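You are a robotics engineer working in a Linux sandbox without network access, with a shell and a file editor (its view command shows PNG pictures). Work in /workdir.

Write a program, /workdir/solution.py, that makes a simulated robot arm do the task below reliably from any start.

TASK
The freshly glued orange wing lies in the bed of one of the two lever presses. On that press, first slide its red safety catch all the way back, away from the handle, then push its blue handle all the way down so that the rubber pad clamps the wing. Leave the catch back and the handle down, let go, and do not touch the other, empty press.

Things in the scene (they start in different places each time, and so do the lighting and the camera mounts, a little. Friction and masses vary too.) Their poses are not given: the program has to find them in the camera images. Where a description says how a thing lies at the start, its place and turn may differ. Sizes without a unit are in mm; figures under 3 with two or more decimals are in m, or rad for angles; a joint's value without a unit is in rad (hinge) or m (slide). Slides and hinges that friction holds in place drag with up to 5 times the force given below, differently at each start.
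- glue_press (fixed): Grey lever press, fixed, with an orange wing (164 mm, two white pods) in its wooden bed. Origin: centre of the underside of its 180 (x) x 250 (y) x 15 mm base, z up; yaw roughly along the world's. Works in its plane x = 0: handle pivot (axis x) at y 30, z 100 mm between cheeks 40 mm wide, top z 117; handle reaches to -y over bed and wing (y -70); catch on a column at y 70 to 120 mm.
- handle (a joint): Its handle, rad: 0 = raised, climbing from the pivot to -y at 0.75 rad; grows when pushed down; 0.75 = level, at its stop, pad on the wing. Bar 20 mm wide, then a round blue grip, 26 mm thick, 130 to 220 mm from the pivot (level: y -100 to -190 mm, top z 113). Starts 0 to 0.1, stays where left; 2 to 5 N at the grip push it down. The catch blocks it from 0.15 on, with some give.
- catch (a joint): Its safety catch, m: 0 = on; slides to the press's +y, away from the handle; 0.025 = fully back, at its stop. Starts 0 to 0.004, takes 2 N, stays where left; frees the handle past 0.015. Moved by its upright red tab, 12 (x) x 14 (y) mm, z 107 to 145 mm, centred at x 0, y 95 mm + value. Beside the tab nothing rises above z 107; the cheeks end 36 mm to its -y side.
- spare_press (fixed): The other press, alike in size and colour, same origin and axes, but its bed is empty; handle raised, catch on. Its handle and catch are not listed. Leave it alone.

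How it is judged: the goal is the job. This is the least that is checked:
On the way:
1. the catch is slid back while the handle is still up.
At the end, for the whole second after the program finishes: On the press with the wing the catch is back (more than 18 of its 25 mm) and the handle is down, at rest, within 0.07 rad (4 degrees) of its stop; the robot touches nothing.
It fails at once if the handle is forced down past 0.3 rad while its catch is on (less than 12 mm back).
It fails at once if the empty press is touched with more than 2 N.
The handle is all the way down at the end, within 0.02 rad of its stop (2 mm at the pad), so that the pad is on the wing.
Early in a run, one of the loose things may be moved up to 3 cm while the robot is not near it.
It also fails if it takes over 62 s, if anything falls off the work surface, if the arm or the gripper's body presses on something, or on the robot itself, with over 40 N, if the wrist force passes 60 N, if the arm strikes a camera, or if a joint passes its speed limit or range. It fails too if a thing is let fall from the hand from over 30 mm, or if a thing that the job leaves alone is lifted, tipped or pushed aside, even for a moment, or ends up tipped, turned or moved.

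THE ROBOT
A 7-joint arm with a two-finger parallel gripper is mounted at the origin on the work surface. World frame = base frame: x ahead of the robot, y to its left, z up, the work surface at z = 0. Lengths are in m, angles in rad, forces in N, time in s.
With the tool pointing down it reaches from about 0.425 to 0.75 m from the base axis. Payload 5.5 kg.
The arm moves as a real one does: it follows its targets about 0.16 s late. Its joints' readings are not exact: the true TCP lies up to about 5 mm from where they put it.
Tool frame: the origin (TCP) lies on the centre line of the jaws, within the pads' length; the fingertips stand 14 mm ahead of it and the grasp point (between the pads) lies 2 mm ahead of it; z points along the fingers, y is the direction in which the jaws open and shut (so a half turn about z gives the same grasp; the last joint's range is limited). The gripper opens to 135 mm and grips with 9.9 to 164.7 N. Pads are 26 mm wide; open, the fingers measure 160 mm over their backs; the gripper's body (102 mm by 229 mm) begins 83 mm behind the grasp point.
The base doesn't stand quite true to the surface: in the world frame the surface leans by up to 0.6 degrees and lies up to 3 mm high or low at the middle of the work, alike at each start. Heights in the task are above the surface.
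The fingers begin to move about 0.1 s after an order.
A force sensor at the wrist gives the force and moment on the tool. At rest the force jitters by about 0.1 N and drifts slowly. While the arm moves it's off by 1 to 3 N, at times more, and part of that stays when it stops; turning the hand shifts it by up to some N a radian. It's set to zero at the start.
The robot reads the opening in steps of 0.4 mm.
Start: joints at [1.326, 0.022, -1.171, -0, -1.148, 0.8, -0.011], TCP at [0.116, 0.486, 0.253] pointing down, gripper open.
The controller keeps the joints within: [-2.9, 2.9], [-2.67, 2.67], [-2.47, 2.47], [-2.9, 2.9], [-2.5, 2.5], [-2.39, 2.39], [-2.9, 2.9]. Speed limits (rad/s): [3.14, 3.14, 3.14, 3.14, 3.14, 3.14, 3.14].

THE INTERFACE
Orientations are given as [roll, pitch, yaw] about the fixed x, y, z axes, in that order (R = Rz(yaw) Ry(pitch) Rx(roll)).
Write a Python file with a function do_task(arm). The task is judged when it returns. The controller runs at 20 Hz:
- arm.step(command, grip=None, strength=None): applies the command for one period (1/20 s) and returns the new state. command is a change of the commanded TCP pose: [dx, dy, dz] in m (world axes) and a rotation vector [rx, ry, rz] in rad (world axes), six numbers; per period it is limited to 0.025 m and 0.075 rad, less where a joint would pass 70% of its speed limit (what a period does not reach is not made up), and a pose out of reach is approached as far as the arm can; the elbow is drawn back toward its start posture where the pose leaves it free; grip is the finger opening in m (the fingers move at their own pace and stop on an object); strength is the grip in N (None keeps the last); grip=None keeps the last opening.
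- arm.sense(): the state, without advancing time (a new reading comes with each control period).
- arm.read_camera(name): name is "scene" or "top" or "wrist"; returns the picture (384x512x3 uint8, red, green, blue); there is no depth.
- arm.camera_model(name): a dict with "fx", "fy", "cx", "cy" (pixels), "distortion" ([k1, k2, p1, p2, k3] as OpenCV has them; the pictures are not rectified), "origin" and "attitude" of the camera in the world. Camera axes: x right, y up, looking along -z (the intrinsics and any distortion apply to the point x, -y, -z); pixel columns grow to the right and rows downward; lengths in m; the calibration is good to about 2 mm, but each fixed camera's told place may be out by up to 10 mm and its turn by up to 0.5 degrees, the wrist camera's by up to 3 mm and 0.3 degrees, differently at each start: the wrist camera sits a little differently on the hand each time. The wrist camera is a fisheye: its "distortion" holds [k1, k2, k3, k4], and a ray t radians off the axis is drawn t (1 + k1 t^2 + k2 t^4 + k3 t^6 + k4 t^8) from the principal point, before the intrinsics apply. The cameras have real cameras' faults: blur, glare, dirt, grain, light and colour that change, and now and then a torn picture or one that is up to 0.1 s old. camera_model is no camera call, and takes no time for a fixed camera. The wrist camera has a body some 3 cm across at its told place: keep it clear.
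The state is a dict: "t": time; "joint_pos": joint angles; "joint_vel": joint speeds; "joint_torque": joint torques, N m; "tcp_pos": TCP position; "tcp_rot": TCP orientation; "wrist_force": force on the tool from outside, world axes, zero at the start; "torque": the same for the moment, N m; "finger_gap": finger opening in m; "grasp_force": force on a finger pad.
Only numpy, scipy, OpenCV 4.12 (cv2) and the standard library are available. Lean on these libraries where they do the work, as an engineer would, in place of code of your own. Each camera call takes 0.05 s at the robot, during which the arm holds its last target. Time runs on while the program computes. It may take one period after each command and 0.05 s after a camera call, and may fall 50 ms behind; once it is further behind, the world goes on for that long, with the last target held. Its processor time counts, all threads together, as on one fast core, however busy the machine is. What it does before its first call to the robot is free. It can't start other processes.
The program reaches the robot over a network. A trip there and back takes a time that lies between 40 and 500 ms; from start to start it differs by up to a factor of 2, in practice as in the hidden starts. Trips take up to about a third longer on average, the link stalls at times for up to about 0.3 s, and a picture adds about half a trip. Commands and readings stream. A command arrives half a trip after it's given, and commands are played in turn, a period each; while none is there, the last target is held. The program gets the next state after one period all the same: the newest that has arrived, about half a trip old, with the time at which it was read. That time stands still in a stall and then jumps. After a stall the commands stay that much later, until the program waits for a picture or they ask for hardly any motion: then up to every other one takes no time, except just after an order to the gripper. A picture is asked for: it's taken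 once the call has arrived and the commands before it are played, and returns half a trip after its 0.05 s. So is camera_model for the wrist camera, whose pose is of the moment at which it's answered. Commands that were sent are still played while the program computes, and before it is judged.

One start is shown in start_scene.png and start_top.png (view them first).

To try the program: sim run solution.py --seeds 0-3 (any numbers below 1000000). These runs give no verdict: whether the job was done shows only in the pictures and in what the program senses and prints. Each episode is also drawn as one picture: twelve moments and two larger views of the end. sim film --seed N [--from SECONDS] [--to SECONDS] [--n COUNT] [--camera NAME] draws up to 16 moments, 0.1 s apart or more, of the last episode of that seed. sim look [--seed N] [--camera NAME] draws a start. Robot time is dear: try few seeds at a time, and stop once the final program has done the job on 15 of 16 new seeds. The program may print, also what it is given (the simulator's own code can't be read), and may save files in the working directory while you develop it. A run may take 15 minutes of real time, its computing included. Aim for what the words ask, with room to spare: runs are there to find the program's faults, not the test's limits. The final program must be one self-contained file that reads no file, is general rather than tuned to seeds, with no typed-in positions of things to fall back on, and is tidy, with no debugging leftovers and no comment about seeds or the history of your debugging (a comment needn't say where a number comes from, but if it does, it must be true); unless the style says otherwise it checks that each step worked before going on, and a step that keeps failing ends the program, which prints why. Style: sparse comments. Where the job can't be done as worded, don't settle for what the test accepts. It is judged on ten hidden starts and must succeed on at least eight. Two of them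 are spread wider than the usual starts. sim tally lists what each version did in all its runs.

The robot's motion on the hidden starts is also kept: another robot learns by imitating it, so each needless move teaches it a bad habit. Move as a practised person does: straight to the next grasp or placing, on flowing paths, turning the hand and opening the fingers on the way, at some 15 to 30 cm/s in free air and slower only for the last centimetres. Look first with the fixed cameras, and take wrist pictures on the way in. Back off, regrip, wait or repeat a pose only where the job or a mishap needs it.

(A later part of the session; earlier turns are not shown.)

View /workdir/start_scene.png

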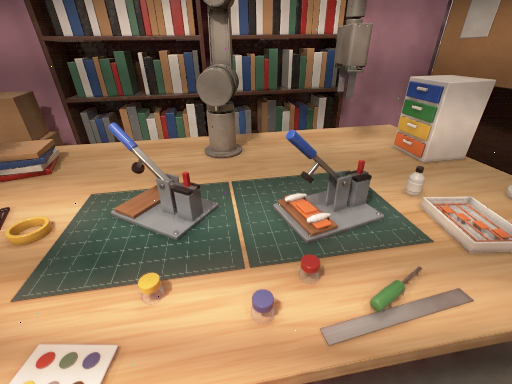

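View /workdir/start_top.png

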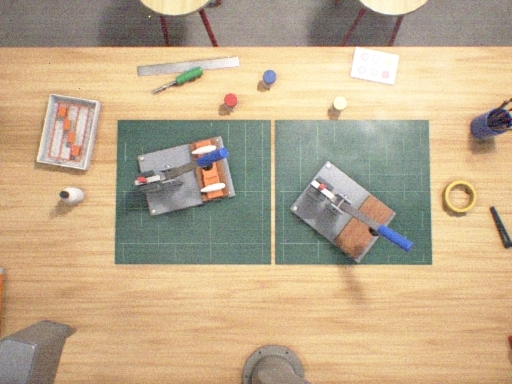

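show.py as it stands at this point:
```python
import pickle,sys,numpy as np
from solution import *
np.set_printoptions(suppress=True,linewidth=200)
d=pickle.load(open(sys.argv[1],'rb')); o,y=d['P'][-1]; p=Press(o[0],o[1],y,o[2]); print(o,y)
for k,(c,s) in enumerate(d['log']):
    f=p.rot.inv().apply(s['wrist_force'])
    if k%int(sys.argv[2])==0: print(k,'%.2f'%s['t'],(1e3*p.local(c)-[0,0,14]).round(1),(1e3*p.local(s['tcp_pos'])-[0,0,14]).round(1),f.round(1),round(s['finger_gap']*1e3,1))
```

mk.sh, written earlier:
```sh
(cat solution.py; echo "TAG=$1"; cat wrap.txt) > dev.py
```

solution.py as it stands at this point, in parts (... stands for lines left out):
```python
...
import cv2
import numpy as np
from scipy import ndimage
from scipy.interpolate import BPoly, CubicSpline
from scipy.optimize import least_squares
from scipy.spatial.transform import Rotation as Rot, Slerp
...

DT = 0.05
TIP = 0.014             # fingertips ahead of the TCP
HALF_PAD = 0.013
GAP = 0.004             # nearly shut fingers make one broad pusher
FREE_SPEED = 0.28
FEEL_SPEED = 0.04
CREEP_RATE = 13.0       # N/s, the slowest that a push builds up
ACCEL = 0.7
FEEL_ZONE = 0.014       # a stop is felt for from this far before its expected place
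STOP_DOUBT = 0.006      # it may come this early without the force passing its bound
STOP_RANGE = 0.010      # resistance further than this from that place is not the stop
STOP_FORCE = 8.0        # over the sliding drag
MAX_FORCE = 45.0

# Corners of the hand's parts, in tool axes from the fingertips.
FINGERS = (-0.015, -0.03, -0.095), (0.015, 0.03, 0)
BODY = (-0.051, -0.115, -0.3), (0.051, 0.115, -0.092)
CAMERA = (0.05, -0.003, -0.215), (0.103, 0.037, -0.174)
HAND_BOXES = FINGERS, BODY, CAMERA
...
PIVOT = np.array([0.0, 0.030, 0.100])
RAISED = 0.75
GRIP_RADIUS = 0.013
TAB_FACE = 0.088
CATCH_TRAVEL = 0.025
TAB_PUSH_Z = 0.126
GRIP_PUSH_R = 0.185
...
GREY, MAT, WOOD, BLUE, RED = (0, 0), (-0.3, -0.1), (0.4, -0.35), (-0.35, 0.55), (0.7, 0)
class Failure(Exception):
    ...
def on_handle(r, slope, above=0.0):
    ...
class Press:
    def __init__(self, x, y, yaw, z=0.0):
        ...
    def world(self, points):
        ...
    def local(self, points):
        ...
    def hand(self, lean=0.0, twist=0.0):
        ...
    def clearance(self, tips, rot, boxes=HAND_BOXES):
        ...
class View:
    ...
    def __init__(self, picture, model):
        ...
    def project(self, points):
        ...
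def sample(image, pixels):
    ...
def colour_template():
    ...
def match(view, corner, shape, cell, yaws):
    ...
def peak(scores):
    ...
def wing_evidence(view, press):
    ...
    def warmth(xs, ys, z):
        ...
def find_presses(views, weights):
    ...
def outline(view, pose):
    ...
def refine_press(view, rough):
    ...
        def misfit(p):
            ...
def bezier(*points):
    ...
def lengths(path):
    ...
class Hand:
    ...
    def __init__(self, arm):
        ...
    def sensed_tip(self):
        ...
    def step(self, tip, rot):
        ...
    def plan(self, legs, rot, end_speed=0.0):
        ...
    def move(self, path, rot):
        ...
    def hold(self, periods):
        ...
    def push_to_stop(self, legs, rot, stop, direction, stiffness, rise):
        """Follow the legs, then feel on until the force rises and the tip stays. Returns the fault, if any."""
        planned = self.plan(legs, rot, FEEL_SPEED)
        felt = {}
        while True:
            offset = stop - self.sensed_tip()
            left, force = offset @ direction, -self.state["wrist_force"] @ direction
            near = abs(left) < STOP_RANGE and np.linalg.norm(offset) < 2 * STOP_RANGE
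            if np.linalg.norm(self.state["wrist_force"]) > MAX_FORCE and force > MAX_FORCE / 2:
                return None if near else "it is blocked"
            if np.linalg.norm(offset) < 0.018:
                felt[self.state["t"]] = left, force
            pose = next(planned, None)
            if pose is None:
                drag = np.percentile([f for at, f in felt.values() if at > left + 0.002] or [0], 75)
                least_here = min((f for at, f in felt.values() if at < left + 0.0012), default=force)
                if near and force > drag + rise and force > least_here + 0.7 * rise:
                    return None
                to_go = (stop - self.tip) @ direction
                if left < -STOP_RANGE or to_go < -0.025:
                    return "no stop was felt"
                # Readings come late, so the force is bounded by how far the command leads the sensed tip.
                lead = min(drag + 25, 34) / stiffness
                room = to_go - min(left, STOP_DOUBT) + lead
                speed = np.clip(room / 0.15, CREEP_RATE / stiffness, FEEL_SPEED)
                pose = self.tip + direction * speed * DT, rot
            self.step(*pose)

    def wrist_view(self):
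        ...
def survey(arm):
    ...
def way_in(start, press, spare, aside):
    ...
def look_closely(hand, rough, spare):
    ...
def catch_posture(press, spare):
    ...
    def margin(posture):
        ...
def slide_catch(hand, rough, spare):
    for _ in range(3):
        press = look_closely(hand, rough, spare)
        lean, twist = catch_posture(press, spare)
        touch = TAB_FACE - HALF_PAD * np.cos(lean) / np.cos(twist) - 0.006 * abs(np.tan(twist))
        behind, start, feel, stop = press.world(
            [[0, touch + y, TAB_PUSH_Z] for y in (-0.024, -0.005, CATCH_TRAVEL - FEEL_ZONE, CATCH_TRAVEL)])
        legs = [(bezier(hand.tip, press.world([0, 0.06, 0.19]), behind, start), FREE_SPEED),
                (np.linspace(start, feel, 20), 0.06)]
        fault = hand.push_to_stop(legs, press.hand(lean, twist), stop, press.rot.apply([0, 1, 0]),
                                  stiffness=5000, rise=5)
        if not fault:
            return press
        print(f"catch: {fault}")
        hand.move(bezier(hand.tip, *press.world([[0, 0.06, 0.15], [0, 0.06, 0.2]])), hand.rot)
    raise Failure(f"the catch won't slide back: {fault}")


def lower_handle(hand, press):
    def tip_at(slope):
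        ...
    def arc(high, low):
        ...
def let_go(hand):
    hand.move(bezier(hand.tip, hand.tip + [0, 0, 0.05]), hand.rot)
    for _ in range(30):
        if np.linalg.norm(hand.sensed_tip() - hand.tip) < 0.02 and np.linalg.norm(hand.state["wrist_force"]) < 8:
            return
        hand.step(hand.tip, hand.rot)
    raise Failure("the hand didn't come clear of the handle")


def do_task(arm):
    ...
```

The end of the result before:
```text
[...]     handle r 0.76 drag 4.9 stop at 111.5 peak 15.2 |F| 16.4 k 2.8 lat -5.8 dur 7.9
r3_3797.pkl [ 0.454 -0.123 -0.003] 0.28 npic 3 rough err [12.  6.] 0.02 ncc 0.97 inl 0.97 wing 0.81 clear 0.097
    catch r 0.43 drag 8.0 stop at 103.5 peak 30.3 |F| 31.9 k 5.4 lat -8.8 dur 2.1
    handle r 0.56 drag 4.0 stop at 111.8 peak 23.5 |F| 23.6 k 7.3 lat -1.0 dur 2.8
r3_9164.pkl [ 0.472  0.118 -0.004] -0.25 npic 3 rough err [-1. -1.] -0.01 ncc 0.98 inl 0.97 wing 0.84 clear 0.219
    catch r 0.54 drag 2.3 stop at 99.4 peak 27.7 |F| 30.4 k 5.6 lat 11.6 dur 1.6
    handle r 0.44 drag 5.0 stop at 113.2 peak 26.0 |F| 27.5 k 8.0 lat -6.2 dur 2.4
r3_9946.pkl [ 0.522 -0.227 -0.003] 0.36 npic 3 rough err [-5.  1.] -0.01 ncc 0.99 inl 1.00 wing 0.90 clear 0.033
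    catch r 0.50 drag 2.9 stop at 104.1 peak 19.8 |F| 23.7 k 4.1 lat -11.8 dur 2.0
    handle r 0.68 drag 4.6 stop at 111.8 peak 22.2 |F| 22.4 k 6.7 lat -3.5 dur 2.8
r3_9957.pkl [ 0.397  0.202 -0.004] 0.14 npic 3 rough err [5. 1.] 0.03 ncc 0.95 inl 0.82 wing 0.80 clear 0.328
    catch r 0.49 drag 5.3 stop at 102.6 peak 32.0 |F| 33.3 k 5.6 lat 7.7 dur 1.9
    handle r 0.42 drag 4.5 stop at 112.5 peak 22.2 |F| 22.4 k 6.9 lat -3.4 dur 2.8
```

```bash
cd /workdir; python show.py data/r3_1911.pkl 4 | tail -n 50; python - <<'E'
import pickle,numpy as np
np.set_printoptions(suppress=True,linewidth=200)
for f in ('data/r3_1911.pkl','data/r2_0438.pkl'):
    d=pickle.load(open(f,'rb'))
    for c,s in d['log'][130::12]: print(round(s['t'],2),s['joint_pos'].round(3),s['tcp_rot'].round(3),(1e3*(s['tcp_pos']-c)).round(1))
E
```

View /workdir/pics/film_17_141.png

```text
132 7.77 [  0.   18.4 197. ] [  1.2  89.8 137.8] [ 0.1 -0.1 -1.1] 4.0
136 7.96 [  0.  -23.5 233.9] [  0.8  58.8 164.4] [-1.  -0.5 -0.6] 4.0
140 8.16 [  0.  -64.2 248.3] [  1.5  19.  202.4] [-0.4  0.2  1.3] 4.0
144 8.37 [  0.  -81.6 237.4] [  2.  -25.3 238.7] [-1.   0.2 -0.4] 4.0
148 8.56 [  0.  -91.6 227.6] [  1.8 -60.8 247.7] [ 0.3 -1.9  0.6] 4.0
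152 8.75 [   0.  -101.9  215.7] [  0.8 -78.9 238.2] [-0.8 -1.5 -0.3] 4.0
156 8.97 [   0.  -116.6  194.5] [  0.5 -91.6 228.4] [ 0.2 -0.5 -1. ] 4.0
160 9.17 [   0.  -128.2  171.3] [  -0.3 -102.9  216.6] [-0.1  0.9  5. ] 4.0
164 9.36 [   0.  -136.5  146.7] [  -0.1 -116.8  196.3] [-1.4 -0.9  6.8] 4.0
168 9.56 [   0.  -140.5  127. ] [  -0.  -128.5  173.2] [-1.6 -1.4  6.8] 4.0
172 9.77 [   0.  -140.5  119.4] [   0.1 -137.   147.6] [ 0.  -4.2  4.9] 4.0
176 9.96 [   0.  -140.5  116.8] [   0.1 -140.4  130.9] [-2.2 -4.6  5.4] 4.0
180 10.17 [   0.  -140.5  115.9] [   0.3 -141.5  122.6] [-5.6 -5.9  4.8] 4.0
184 10.36 [   0.  -140.5  115.6] [   0.4 -141.8  120.2] [-7.3 -4.9  4.7] 4.0
188 10.57 [   0.  -140.5  115.3] [   0.5 -141.9  119.4] [-7.6 -5.   5.1] 4.0
192 10.77 [   0.  -140.5  115. ] [   0.5 -142.   119.3] [-7.6 -5.   5. ] 4.0
196 10.93 [   0.  -140.5  114.8] [   0.5 -142.   119.2] [-7.4 -4.9  5.2] 4.0
200 11.14 [   0.  -140.5  114.5] [   0.5 -142.   119. ] [-7.6 -4.9  5.1] 4.0
204 11.37 [   0.  -140.5  114.2] [   0.5 -142.   118.8] [-7.6 -5.6  6.1] 4.0
208 11.57 [   0.  -140.5  113.9] [   0.6 -142.   117.8] [-6.3 -4.3  4.9] 4.0
212 11.68 [   0.  -140.5  113.6] [   0.6 -142.   117.6] [-6.3 -4.3  4.9] 4.0
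216 11.97 [   0.  -140.5  113.3] [   0.6 -142.1  117.4] [-6.7 -4.5  4.9] 4.0
220 12.16 [   0.  -140.5  113. ] [   0.6 -142.1  117.2] [-6.8 -4.5  5.1] 4.0
224 12.36 [   0.  -140.5  112.7] [   0.6 -142.1  117. ] [-7.1 -4.8  4.8] 4.0
228 12.57 [   0.  -140.5  112.4] [   0.6 -142.1  116.8] [-7.4 -4.8  5. ] 4.0
232 12.76 [   0.  -140.5  112.2] [   0.7 -142.1  116.6] [-7.8 -4.8  4.9] 4.0
236 12.97 [   0.  -140.5  111.9] [   0.7 -142.1  116.1] [-7.6 -5.8  4.7] 4.0
240 13.16 [   0.  -140.5  111.6] [   0.7 -142.1  115.8] [-6.8 -3.4  4.8] 4.0
244 13.36 [   0.  -140.5  111.3] [   0.7 -142.1  115.6] [-6.4 -4.3  4.7] 4.0
248 13.57 [   0.  -140.5  111. ] [   0.7 -142.2  115.3] [-6.4 -4.2  4.9] 4.0
252 13.76 [   0.  -140.5  110.7] [   0.7 -142.2  115.1] [-6.7 -4.5  4.7] 4.0
256 13.97 [   0.  -140.5  110.4] [   0.7 -142.2  114.9] [-6.8 -5.   4.9] 4.0
260 14.15 [   0.  -140.5  110.1] [   0.8 -142.2  114.6] [-7.1 -5.1  4.7] 4.0
264 14.35 [   0.  -140.5  109.8] [   0.8 -142.2  114.4] [-7.  -5.6  4.6] 4.0
268 14.57 [   0.  -140.5  109.6] [   0.8 -142.2  114.1] [-5.7 -3.6  4.7] 4.0
272 14.77 [   0.  -140.5  109.3] [   0.8 -142.2  113.9] [-5.8 -4.   4.8] 4.0
276 14.97 [   0.  -140.5  109. ] [   0.8 -142.2  113.6] [-6.2 -4.3  4.6] 4.0
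280 15.17 [   0.  -140.5  108.7] [   0.8 -142.2  113.3] [-6.4 -4.4  4.6] 4.0
284 15.35 [   0.  -140.5  108.4] [   0.9 -142.2  113.1] [-6.3 -4.7  4.8] 4.0
288 15.56 [   0.  -140.5  108.1] [   0.9 -142.3  112.8] [-6.6 -4.6  4.8] 4.0
292 15.77 [   0.  -140.5  107.8] [   0.9 -142.3  112.5] [-6.6 -4.9  4.6] 4.0
296 15.96 [   0.  -140.5  107.5] [   0.9 -142.3  112.3] [-5.5 -3.5  4.7] 4.0
300 16.17 [   0.  -140.5  107.2] [   0.9 -142.2  111.8] [-4.4 -2.5  4.9] 4.0
304 16.37 [   0.  -140.5  107. ] [   0.9 -142.2  111.5] [-4.4 -2.5  7. ] 4.0
308 16.57 [   0.  -140.5  106.7] [   1.  -142.3  111.4] [-4.7 -2.1  9.2] 4.0
312 16.77 [   0.  -140.5  106.4] [   1.  -142.3  111.3] [-5.1 -1.9 11.5] 4.0
316 16.97 [   0.  -140.5  107. ] [   1.  -142.3  111.2] [-5.7 -1.7 13.6] 4.0
320 17.17 [   0.  -140.5  126.8] [   1.  -142.3  111.1] [-5.6 -1.6 15.1] 4.0
324 17.37 [   0.  -140.5  152.9] [   1.3 -142.4  113.1] [ 0.4  0.4 -2.5] 4.0
328 17.55 [   0.  -140.5  156.2] [  -1.2 -140.5  137.2] [-1.   0.6  0.7] 4.0
7.67 [-0.361  0.4   -1.011  0.002 -0.921  0.805 -1.913] [-3.136 -0.    -1.589] [  1.8  59.2 -48.3]
8.26 [-0.497  0.546 -0.661  0.002 -0.852  1.077 -2.054] [-3.137 -0.001 -1.584] [  2.9  74.2 -21.2]
8.86 [-0.601  0.707 -0.453  0.002 -0.72   1.261 -2.156] [-3.14   0.001 -1.585] [ 1.  23.9 27.3]
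9.46 [-0.643  0.75  -0.494  0.002 -0.684  1.214 -2.198] [-3.141  0.001 -1.587] [ 0.2 16.2 50.6]
10.05 [-0.662  0.766 -0.582  0.002 -0.678  1.115 -2.216] [-3.14   0.001 -1.588] [ 0.2 -0.5 10.1]
10.64 [-0.663  0.766 -0.595  0.002 -0.679  1.099 -2.216] [-3.139 -0.    -1.588] [ 0.5 -1.5  4.2]
11.27 [-0.663  0.766 -0.595  0.002 -0.683  1.095 -2.216] [-3.138 -0.    -1.588] [ 0.5 -1.5  4.6]
11.87 [-0.663  0.767 -0.595  0.002 -0.686  1.091 -2.216] [-3.139 -0.    -1.588] [ 0.6 -1.6  4. ]
12.45 [-0.663  0.768 -0.595  0.002 -0.688  1.089 -2.216] [-3.139 -0.    -1.588] [ 0.6 -1.6  4.3]
13.05 [-0.663  0.768 -0.596  0.002 -0.689  1.086 -2.216] [-3.138 -0.    -1.588] [ 0.7 -1.7  4.2]
13.67 [-0.663  0.768 -0.597  0.002 -0.69   1.083 -2.216] [-3.138 -0.001 -1.588] [ 0.7 -1.7  4.4]
14.27 [-0.663  0.768 -0.598  0.002 -0.691  1.081 -2.216] [-3.138 -0.001 -1.588] [ 0.7 -1.7  4.5]
14.85 [-0.663  0.768 -0.599  0.002 -0.692  1.079 -2.216] [-3.138 -0.001 -1.588] [ 0.8 -1.7  4.6]
15.44 [-0.663  0.768 -0.6    0.002 -0.693  1.077 -2.216] [-3.138 -0.001 -1.588] [ 0.8 -1.8  4.7]
16.06 [-0.663  0.768 -0.602  0.002 -0.693  1.074 -2.216] [-3.138 -0.001 -1.588] [ 0.9 -1.8  4.8]
16.66 [-0.663  0.768 -0.603  0.002 -0.694  1.072 -2.216] [-3.137 -0.001 -1.588] [ 0.9 -1.8  4.9]
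17.27 [-0.663  0.768 -0.604  0.002 -0.695  1.071 -2.216] [-3.137 -0.001 -1.588] [  1.   -1.8 -31.8]
7.97 [-0.389  0.372 -1.049  0.001 -0.944  0.776 -2.312] [-3.14   0.001 -1.218] [ 1.6 -4.5 -0.8]
8.57 [-0.387  0.365 -1.057  0.001 -0.947  0.768 -2.307] [-3.138 -0.002 -1.221] [-2.2  6.6 -6.9]
9.18 [-0.397  0.391 -1.001  0.002 -0.942  0.805 -2.324] [-3.138 -0.001 -1.214] [-37.1 105.5 -92.8]
9.78 [-0.515  0.715 -0.429  0.002 -0.732  1.259 -2.442] [-3.137 -0.004 -1.214] [-18.2  62.8   9.5]
10.38 [-0.572  0.935 -0.198  0.002 -0.473  1.535 -2.498] [-3.14   0.    -1.215] [-10.7  34.8  53.6]
10.98 [-0.601  1.021 -0.196  0.002 -0.374  1.552 -2.526] [-3.141  0.002 -1.216] [-4.8 13.5 56.4]
11.59 [-0.611  1.028 -0.294  0.001 -0.393  1.43  -2.535] [ 3.141  0.004 -1.217] [ 0.4 -0.2 -1.3]
12.19 [-0.611  1.021 -0.299  0.002 -0.412  1.41  -2.535] [-3.141  0.001 -1.217] [0.1 0.  3.6]
12.79 [-0.611  1.019 -0.303  0.002 -0.422  1.397 -2.535] [-3.14   0.    -1.217] [ 0.3 -0.1  2.6]
13.39 [-0.611  1.019 -0.303  0.002 -0.427  1.391 -2.535] [-3.14  -0.    -1.217] [  0.3  -0.2 -44.5]
```

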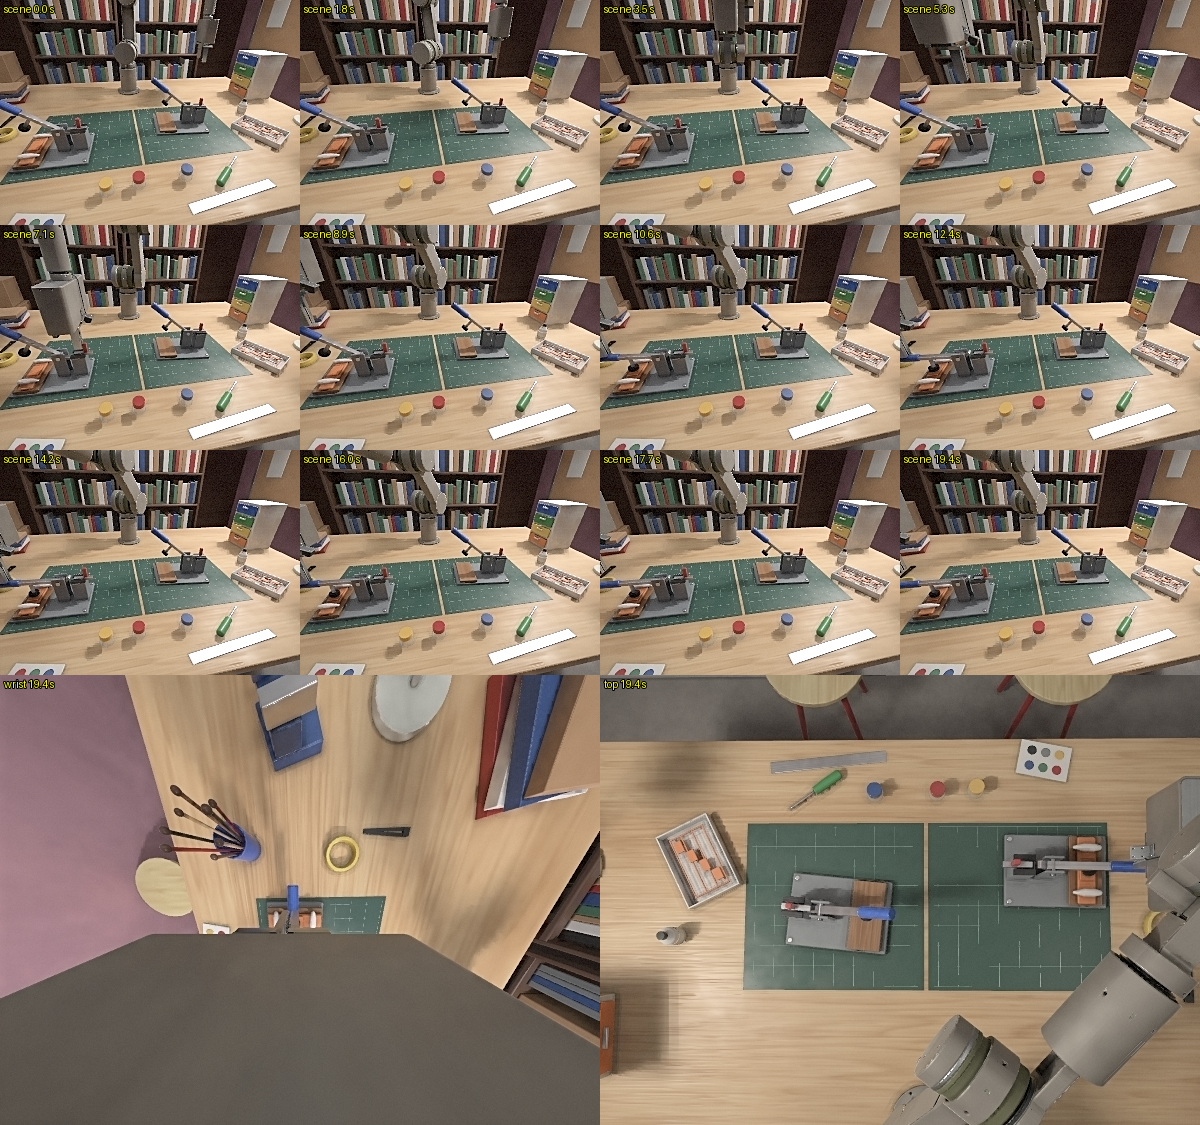

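```bash
cd /workdir; python - <<'E'
s=open('solution.py').read()
old=s[s.index("                # Readings come late"):s.index("                pose = self.tip + direction * speed")]
s=s.replace(old,'''                # Readings come late: the command may lead the sensed tip a little, and past that only creeps.
                lead = min(drag + 25, 34) / stiffness
                room = to_go - min(left, STOP_DOUBT) + lead
                creep = max(38 - max(drag, force) - rise, 10) / (stiffness * WORST_DELAY)
                speed = np.clip(room / 0.15, creep, FEEL_SPEED)
''')
s=s.replace("CREEP_RATE = 13.0       # N/s, the slowest that a push builds up\n","WORST_DELAY = 0.7       # from a command to the reading of its effect\n").replace("STOP_FORCE = 8.0        # over the sliding drag\n","")
s=s.replace("        hand.step(hand.tip, hand.rot)\n    raise","        hand.hold(1)\n    raise")
open('solution.py','w').write(s)
E
sh mk.sh 4; cat >> dev.py <<'E'
_lg = let_go
def let_go(hand):
    low = hand.sensed_tip().copy(); cmd = hand.tip.copy(); _lg(hand)
    n = len(hand.arm.log)
    hand.move(bezier(hand.tip, cmd + [0, 0, .012]), hand.rot); hand.hold(10)
    f0 = hand.state['wrist_force'][2]; out = []
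    for k in range(140):
        hand.step(hand.tip - [0, 0, .00015], hand.rot); f = hand.state['wrist_force'][2] - f0
        out.append((round(float(1e3 * (hand.sensed_tip() - low)[2]), 1), round(float(f), 1)))
        if f > 12: break
    print('retouch', out[::-3][:10][::-1]); _lg(hand); del hand.arm.log[n:]
E
sim run dev.py --seeds 141,129,166; python summ.py data/r4_*
cat > t7.py <<'E'
import pickle,sys
from solution import *
ims=[]
for fn in sys.argv[1:]:
    d=pickle.load(open(fn,'rb')); o,y=d['P'][-1]; p=Press(o[0],o[1],y,o[2]); m=d['models'][1][1]; r=[]; row=[]
    for im in (d['pics'][1][1],d['end'][1]):
        v=View(im,m); ys=np.arange(-.21,.16,.001); zs=np.arange(.17,.02,-.001)
        g=np.stack([0*np.add.outer(zs,ys),*np.meshgrid(ys,zs)],-1); px=v.project(p.world(g.reshape(-1,3))).reshape(*g.shape[:2],2)
        c=sample(v.chroma,px); w=(c[...,0]-1.5*abs(c[...,1]))*(g[...,1]>.06)*(g[...,2]>.115); w=np.maximum(w-w.max()/2,0)
        r.append((w*g[...,1]).sum()/w.sum()); row.append(sample(v.rgb,px))
    print(fn,'tab travel %.1f'%(1e3*(r[1]-r[0]))); ims.append(np.hstack(row))
cv2.imwrite('m.png',np.vstack(ims)[...,::-1])
E
python t7.py data/r[34]_*
```

View /workdir/m.png

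```text
seed 141: ran (20.1 s, 0.13 s of it while the program computed)
  peaks (forces smoothed over 0.04 s; joint_speed as a share of its limit): {'wrist_N': 27.77, 'joint_speed': 0.27}
  printed:
    retouch [(3.0, -0.1), (2.5, -0.0), (2.1, 0.1), (1.7, 0.3), (1.3, 0.2), (0.8, -0.1), (0.4, 0.2), (0.2, 4.4), (0.0, 9.0), (-0.1, 12.8)]
    done: catch back, handle down
    data/r4_1911.pkl
seed 129: ran (19.57 s, 0.12 s of it while the program computed)
  peaks (forces smoothed over 0.04 s; joint_speed as a share of its limit): {'wrist_N': 26.94, 'joint_speed': 0.37}
  printed:
    retouch [(3.1, 0.0), (2.8, 0.2), (2.4, -0.0), (2.0, -0.2), (1.6, 0.0), (1.3, -0.0), (0.9, 0.1), (0.5, 1.8), (0.1, 11.4), (0.0, 12.1)]
    done: catch back, handle down
    data/r4_4769.pkl
seed 166: ran (20.42 s, 0.12 s of it while the program computed)
  peaks (forces smoothed over 0.04 s; joint_speed as a share of its limit): {'wrist_N': 37.57, 'joint_speed': 0.25}
  printed:
    retouch [(3.1, -0.4), (2.6, -0.3), (2.2, -0.3), (1.7, 0.1), (1.4, 0.9), (1.0, 1.7), (0.6, 2.7), (0.4, 4.8), (0.2, 9.9), (0.1, 13.1)]
    done: catch back, handle down
    data/r4_2899.pkl
seed 129 drawn, picture: /workdir/pics/film_20_129.png
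seed 141 drawn, picture: /workdir/pics/film_20_141.png
seed 166 drawn, picture: /workdir/pics/film_20_166.png
3 run
r4_1911.pkl [ 0.601 -0.318 -0.003] -0.02 npic 3 rough err [ 5. -2.] 0.02 ncc 0.97 inl 0.99 wing 0.94 clear 0.052
    catch r 0.64 drag 7.1 stop at 97.9 peak 27.5 |F| 28.1 k 4.5 lat -5.8 dur 1.7
    handle r 0.76 drag 5.0 stop at 111.5 peak 22.2 |F| 23.4 k 3.6 lat -7.5 dur 4.0
r4_2899.pkl [ 0.567 -0.107 -0.004] -0.38 npic 3 rough err [1. 4.] 0.06 ncc 0.98 inl 0.92 wing 0.90 clear 0.036
    catch r 0.61 drag 8.9 stop at 103.6 peak 34.5 |F| 38.3 k 6.0 lat -1.4 dur 2.1
    handle r 0.57 drag 4.5 stop at 112.3 peak 24.6 |F| 25.0 k 7.4 lat -3.8 dur 2.8
r4_4769.pkl [ 0.492 -0.161 -0.004] 0.59 npic 3 rough err [-7.  0.] -0.01 ncc 0.99 inl 1.00 wing 0.87 clear 0.043
    catch r 0.44 drag 5.1 stop at 99.2 peak 22.0 |F| 25.9 k 4.1 lat -9.7 dur 1.8
    handle r 0.63 drag 4.7 stop at 113.4 peak 21.3 |F| 21.5 k 6.3 lat 2.7 dur 2.7
data/r3_1911.pkl tab travel 24.1
data/r3_3797.pkl tab travel 24.8
data/r3_9164.pkl tab travel 22.7
data/r3_9946.pkl tab travel 23.5
data/r3_9957.pkl tab travel 23.5
data/r4_1911.pkl tab travel 23.8
data/r4_2899.pkl tab travel 20.5
data/r4_4769.pkl tab travel 21.7
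[ WARN:0@0.387] global loadsave.cpp:1063 imwrite_ Unsupported depth image for selected encoder is fallbacked to CV_8U.
```

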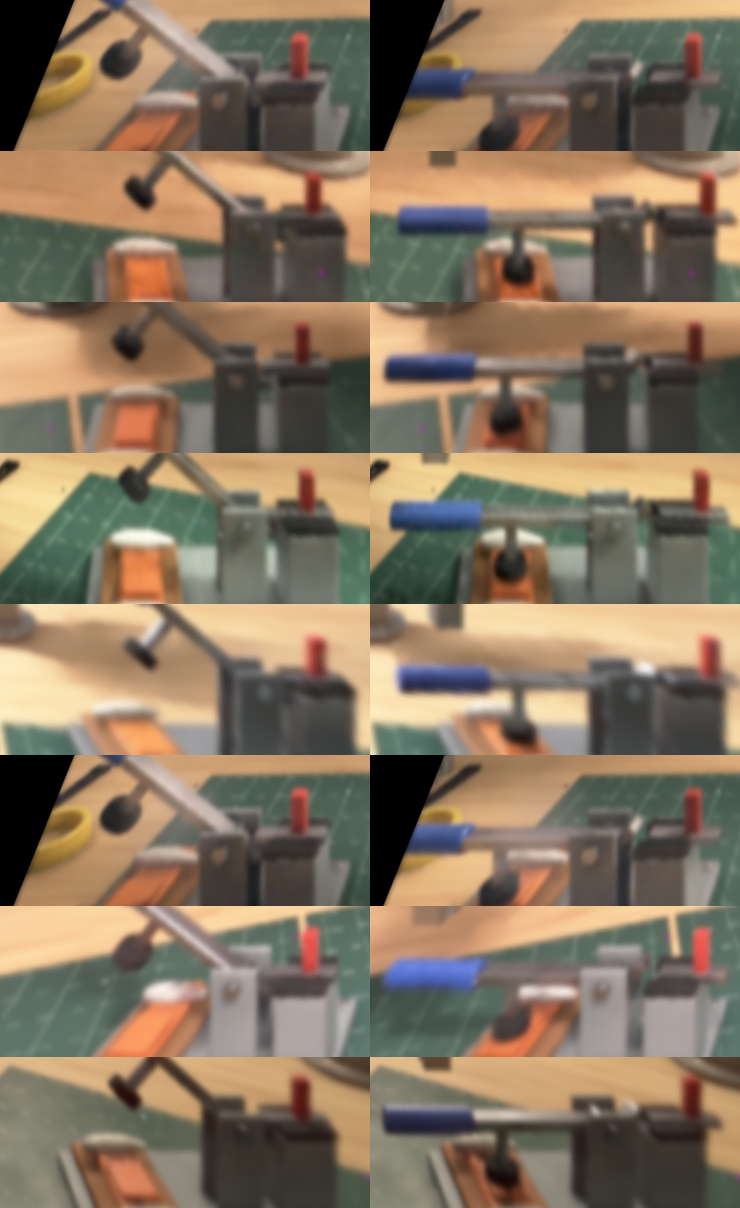

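```bash
cd /workdir; sed -i 's/stiffness=5000/stiffness=6500/' solution.py; sed -n '1,75p;215,400p' solution.py; sim run solution.py --seeds 2000-2007
```

```text
"""Slide back the catch of the press that holds the wing, then push its handle down."""
import cv2
import numpy as np
from scipy import ndimage
from scipy.interpolate import BPoly, CubicSpline
from scipy.optimize import least_squares
from scipy.spatial.transform import Rotation as Rot, Slerp

cv2.setNumThreads(1)

DT = 0.05
TIP = 0.014             # fingertips ahead of the TCP
HALF_PAD = 0.013
GAP = 0.004             # nearly shut fingers make one broad pusher
FREE_SPEED = 0.28
FEEL_SPEED = 0.04
WORST_DELAY = 0.7       # from a command to the reading of its effect
ACCEL = 0.7
FEEL_ZONE = 0.014       # a stop is felt for from this far before its expected place
STOP_DOUBT = 0.006      # it may come this early without the force passing its bound
STOP_RANGE = 0.010      # resistance further than this from that place is not the stop
MAX_FORCE = 45.0

# Corners of the hand's parts, in tool axes from the fingertips.
FINGERS = (-0.015, -0.03, -0.095), (0.015, 0.03, 0)
BODY = (-0.051, -0.115, -0.3), (0.051, 0.115, -0.092)
CAMERA = (0.05, -0.003, -0.215), (0.103, 0.037, -0.174)
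HAND_BOXES = FINGERS, BODY, CAMERA

# Press geometry, in the press's frame.
PIVOT = np.array([0.0, 0.030, 0.100])
RAISED = 0.75
GRIP_RADIUS = 0.013
TAB_FACE = 0.088
CATCH_TRAVEL = 0.025
TAB_PUSH_Z = 0.126
GRIP_PUSH_R = 0.185

# Rough colours, as (log r/g, log b/g).
GREY, MAT, WOOD, BLUE, RED = (0, 0), (-0.3, -0.1), (0.4, -0.35), (-0.35, 0.55), (0.7, 0)


class Failure(Exception):
    pass


def on_handle(r, slope, above=0.0):
    c, s = np.cos(slope), np.sin(slope)
    return PIVOT + [0, above * s - r * c, above * c + r * s]


class Press:
    def __init__(self, x, y, yaw, z=0.0):
        self.origin = np.array([x, y, z])
        self.yaw = yaw
        self.rot = Rot.from_euler("z", yaw)

    def world(self, points):
        return self.rot.apply(points) + self.origin

    def local(self, points):
        return self.rot.apply(points - self.origin, inverse=True)

    def hand(self, lean=0.0, twist=0.0):
        """Tool pointing down, jaws across the press, camera on the handle's side; it leans toward the handle."""
        return self.rot * Rot.from_euler("xyz", [np.pi, lean, twist - np.pi / 2])

    def clearance(self, tips, rot, boxes=HAND_BOXES):
        """Least distance from the raised handle to the hand, held at rot at each of the tips."""
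        handle = self.world([on_handle(r, slope) for r in np.linspace(0.04, 0.22, 10)
                             for slope in (RAISED, RAISED - 0.1)])
        points = rot.apply((handle - tips[:, None]).reshape(-1, 3), inverse=True)
        return min(np.linalg.norm(points - np.clip(points, *box), axis=1).min() for box in boxes) - GRIP_RADIUS


    pose = prior = np.array([*(corner + cell * np.array([i, j])), yaws[k], 0, RAISED - 0.05, 0.002])
    spread = np.array([0.02, 0.02, 0.1, 0.008, 0.02, 0.003])
    for reach in (5, 3):
        pixels, normals, steps = outline(view, pose)
        offsets = np.arange(-reach, reach + 0.1, 0.25)
        profiles = sample(view.rgb, pixels[:, None] + offsets[:, None] * normals[:, None])
        slopes = ndimage.gaussian_filter1d((profiles * steps[:, None]).sum(2), 2, order=1, mode="nearest")
        seen = pixels + offsets[slopes.argmax(1), None] * normals

        def misfit(p):
            return np.r_[((outline(view, p)[0] - seen) * normals).sum(1), (p - prior) / spread]

        fit = least_squares(misfit, pose, x_scale=spread, loss="soft_l1", f_scale=0.5, ftol=1e-4, max_nfev=25)
        pose = fit.x
    if np.mean(abs(fit.fun) < 1.2) < 0.6:
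        return None
    # One view tells the height about as well as the nominal surface does: average the two.
    return Press(*pose[:3], pose[3] / 2)


# ---------------------------------------------------------------- moving

def bezier(*points):
    return BPoly(np.array(points, float)[:, None], [0, 1])(np.linspace(0, 1, 80))


def lengths(path):
    return np.r_[0, np.cumsum(np.linalg.norm(np.diff(path, axis=0), axis=1))]


class Hand:
    """Streams fingertip paths to the arm and keeps track of the commanded pose."""

    def __init__(self, arm):
        self.arm = arm
        self.camera = arm.camera_model("wrist")
        self.state = arm.sense()
        self.rot = Rot.from_euler("xyz", self.state["tcp_rot"])
        self.tip = self.sensed_tip()
        self.camera_offset = self.rot.apply(self.camera["origin"] - self.state["tcp_pos"], inverse=True)
        self.camera_turn = self.rot.inv() * Rot.from_euler("xyz", self.camera["attitude"])

    def sensed_tip(self):
        return self.state["tcp_pos"] + Rot.from_euler("xyz", self.state["tcp_rot"]).apply([0, 0, TIP])

    def step(self, tip, rot):
        shift = tip - self.tip - rot.apply([0, 0, TIP]) + self.rot.apply([0, 0, TIP])
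        self.state = self.arm.step(np.r_[shift, (rot * self.rot.inv()).as_rotvec()], grip=GAP, strength=80)
        self.tip, self.rot = tip, rot

    def plan(self, legs, rot, end_speed=0.0):
        """One pose per period along joined (path, speed) legs; the hand turns to rot on the first leg."""
        path = np.vstack([self.tip] + [leg[1:] for leg, _ in legs])
        limit = np.concatenate([[0]] + [np.full(len(leg) - 1, speed) for leg, speed in legs])
        limit[-1] = end_speed
        s = lengths(path)
        bend = np.linalg.norm(np.gradient(np.gradient(path, s, axis=0), s, axis=0), axis=1)
        limit = np.minimum(limit, np.sqrt(1.5 * ACCEL / (bend + 1e-6)))
        turn_length = s[len(legs[0][0]) - 1]
        turn_speed = 0.7 * turn_length / max((rot * self.rot.inv()).magnitude(), 1e-6)
        limit = np.where(s < turn_length, np.minimum(limit, turn_speed), limit)
        speed = np.sqrt((limit ** 2 + 2 * ACCEL * abs(s[:, None] - s)).min(1))
        t = np.r_[0, np.cumsum(2 * np.diff(s) / (speed[1:] + speed[:-1]))]
        at = np.interp(np.linspace(0, t[-1], int(t[-1] / DT) + 2)[1:], t, s)
        u = np.minimum(at / turn_length, 1)
        rots = Slerp([0, 1], Rot.concatenate([self.rot, rot]))(np.clip(u * u * (3 - 2 * u), 0, 1))
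        return zip(np.column_stack([np.interp(at, s, axis) for axis in path.T]), rots)

    def move(self, path, rot):
        for pose in self.plan([(path, FREE_SPEED)], rot):
            self.step(*pose)

    def hold(self, periods):
        for _ in range(periods):
            self.step(self.tip, self.rot)

    def push_to_stop(self, legs, rot, stop, direction, stiffness, rise):
        """Follow the legs, then feel on until the force rises and the tip stays. Returns the fault, if any."""
        planned = self.plan(legs, rot, FEEL_SPEED)
        felt = {}
        while True:
            offset = stop - self.sensed_tip()
            left, force = offset @ direction, -self.state["wrist_force"] @ direction
            near = abs(left) < STOP_RANGE and np.linalg.norm(offset) < 2 * STOP_RANGE
            if np.linalg.norm(self.state["wrist_force"]) > MAX_FORCE and force > MAX_FORCE / 2:
                return None if near else "it is blocked"
            if np.linalg.norm(offset) < 0.018:
                felt[self.state["t"]] = left, force
            pose = next(planned, None)
            if pose is None:
                drag = np.percentile([f for at, f in felt.values() if at > left + 0.002] or [0], 75)
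                least_here = min((f for at, f in felt.values() if at < left + 0.0012), default=force)
                if near and force > drag + rise and force > least_here + 0.7 * rise:
                    return None
                to_go = (stop - self.tip) @ direction
                if left < -STOP_RANGE or to_go < -0.025:
                    return "no stop was felt"
                # Readings come late: the command may lead the sensed tip a little, and past that only creeps.
                lead = min(drag + 25, 34) / stiffness
                room = to_go - min(left, STOP_DOUBT) + lead
                creep = max(38 - max(drag, force) - rise, 10) / (stiffness * WORST_DELAY)
                speed = np.clip(room / 0.15, creep, FEEL_SPEED)
                pose = self.tip + direction * speed * DT, rot
            self.step(*pose)

    def wrist_view(self):
        self.hold(5)        # the arm lags its commands
        picture = self.arm.read_camera("wrist")
        self.state = self.arm.sense()
        rot = Rot.from_euler("xyz", self.state["tcp_rot"])
        return View(picture, dict(self.camera, origin=self.state["tcp_pos"] + rot.apply(self.camera_offset),
                                  attitude=(rot * self.camera_turn).as_euler("xyz")))


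# ---------------------------------------------------------------- the job

def survey(arm):
    for _ in range(3):
        views = [View(arm.read_camera(name), arm.camera_model(name)) for name in ("top", "scene")]
        presses = find_presses(views, weights=(0.65, 0.35))
        if presses:
            return presses
    raise Failure("the fixed cameras don't show two presses with a wing in one of them")


def way_in(start, press, spare, aside):
    """The lowest path to a viewpoint over the catch that keeps clear of the spare's handle."""
    for y, z, crest in ((0.11, 0.25, 0.25), (0.10, 0.27, 0.30), (0.09, 0.29, 0.32), (0.09, 0.31, 0.35)):
        points = np.linspace(start, press.world([aside, y, z]), 4)
        for point in points[1:3]:
            point[:2] *= max(1, 0.45 / np.hypot(*point[:2]))
            point[2] = crest
        path = bezier(*points)
        if spare.clearance(path, press.hand()) > 0.035:
            break
    return path


def look_closely(hand, rough, spare):
    for aside in (0.0, 0.03, -0.03):
        hand.move(way_in(hand.tip, rough, spare, aside), rough.hand())
        view = hand.wrist_view()
        press = refine_press(view, rough)
        if press and wing_evidence(view, press) > 0.2:
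            return press
    raise Failure("the wrist camera doesn't find the press with the wing")


def catch_posture(press, spare):
    """The least lean and twist that keep the hand clear of both handles while it slides the catch."""
    tips = press.world([[0, 0.08, 0.21], [0, 0.06, 0.16]] + [[0, y, TAB_PUSH_Z] for y in (0.06, 0.08, 0.102)])

    def margin(posture):
        rot = press.hand(*posture)
        return min(spare.clearance(tips, rot) - 0.035, press.clearance(tips, rot, (BODY, CAMERA)) - 0.02)

    postures = sorted(((lean, twist) for lean in np.linspace(0, 0.4, 6) for twist in np.linspace(-0.45, 0.45, 7)),
                      key=lambda p: np.hypot(*p))
    return next((p for p in postures if margin(p) > 0), None) or max(postures, key=margin)


def slide_catch(hand, rough, spare):
    for _ in range(3):
        press = look_closely(hand, rough, spare)
        lean, twist = catch_posture(press, spare)
        touch = TAB_FACE - HALF_PAD * np.cos(lean) / np.cos(twist) - 0.006 * abs(np.tan(twist))
        behind, start, feel, stop = press.world(
            [[0, touch + y, TAB_PUSH_Z] for y in (-0.024, -0.005, CATCH_TRAVEL - FEEL_ZONE, CATCH_TRAVEL)])
        legs = [(bezier(hand.tip, press.world([0, 0.06, 0.19]), behind, start), FREE_SPEED),
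                (np.linspace(start, feel, 20), 0.06)]
        fault = hand.push_to_stop(legs, press.hand(lean, twist), stop, press.rot.apply([0, 1, 0]),
                                  stiffness=6500, rise=5)
        if not fault:
            return press
        print(f"catch: {fault}")
        hand.move(bezier(hand.tip, *press.world([[0, 0.06, 0.15], [0, 0.06, 0.2]])), hand.rot)
    raise Failure(f"the catch won't slide back: {fault}")


def lower_handle(hand, press):
    def tip_at(slope):
        return press.world(on_handle(GRIP_PUSH_R, slope, GRIP_RADIUS) + [0, HALF_PAD, 0])

    def arc(high, low):
        return np.array([tip_at(slope) for slope in np.linspace(high, low, 40)])

seed 2000: ran (15.64 s, 0.13 s of it while the program computed)
  peaks (forces smoothed over 0.04 s; joint_speed as a share of its limit): {'wrist_N': 28.83, 'joint_speed': 0.23}
  printed:
    done: catch back, handle down
seed 2001: ran (14.39 s, 0.2 s of it while the program computed)
  peaks (forces smoothed over 0.04 s; joint_speed as a share of its limit): {'wrist_N': 32.57, 'joint_speed': 0.32}
  printed:
    done: catch back, handle down
seed 2002: ran (14.62 s, 0.2 s of it while the program computed)
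  peaks (forces smoothed over 0.04 s; joint_speed as a share of its limit): {'wrist_N': 29.8, 'joint_speed': 0.29}
  printed:
    done: catch back, handle down
seed 2003: ran (12.16 s, 0.17 s of it while the program computed)
  peaks (forces smoothed over 0.04 s; joint_speed as a share of its limit): {'wrist_N': 53.7, 'joint_speed': 0.3}
  printed:
    done: catch back, handle down
seed 2004: ran (12.9 s, 0.12 s of it while the program computed)
  peaks (forces smoothed over 0.04 s; joint_speed as a share of its limit): {'wrist_N': 26.66, 'joint_speed': 0.31}
  printed:
    done: catch back, handle down
seed 2005: ran (13.44 s, 0.19 s of it while the program computed)
  peaks (forces smoothed over 0.04 s; joint_speed as a share of its limit): {'wrist_N': 24.3, 'joint_speed': 0.24}
  printed:
    done: catch back, handle down
seed 2006: ran (12.88 s, 0.12 s of it while the program computed)
  peaks (forces smoothed over 0.04 s; joint_speed as a share of its limit): {'wrist_N': 25.0, 'joint_speed': 0.23}
  printed:
    done: catch back, handle down
seed 2007: ran (13.32 s, 0.13 s of it while the program computed)
  peaks (forces smoothed over 0.04 s; joint_speed as a share of its limit): {'wrist_N': 25.1, 'joint_speed': 0.35}
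  printed:
    done: catch back, handle down
seed 2000 drawn, picture: /workdir/pics/film_28_2000.png
seed 2001 drawn, picture: /workdir/pics/film_28_2001.png
seed 2002 drawn, picture: /workdir/pics/film_28_2002.png
seed 2003 drawn, picture: /workdir/pics/film_28_2003.png
seed 2004 drawn, picture: /workdir/pics/film_28_2004.png
seed 2005 drawn, picture: /workdir/pics/film_28_2005.png
seed 2006 drawn, picture: /workdir/pics/film_28_2006.png
seed 2007 drawn, picture: /workdir/pics/film_28_2007.png
8 run
```

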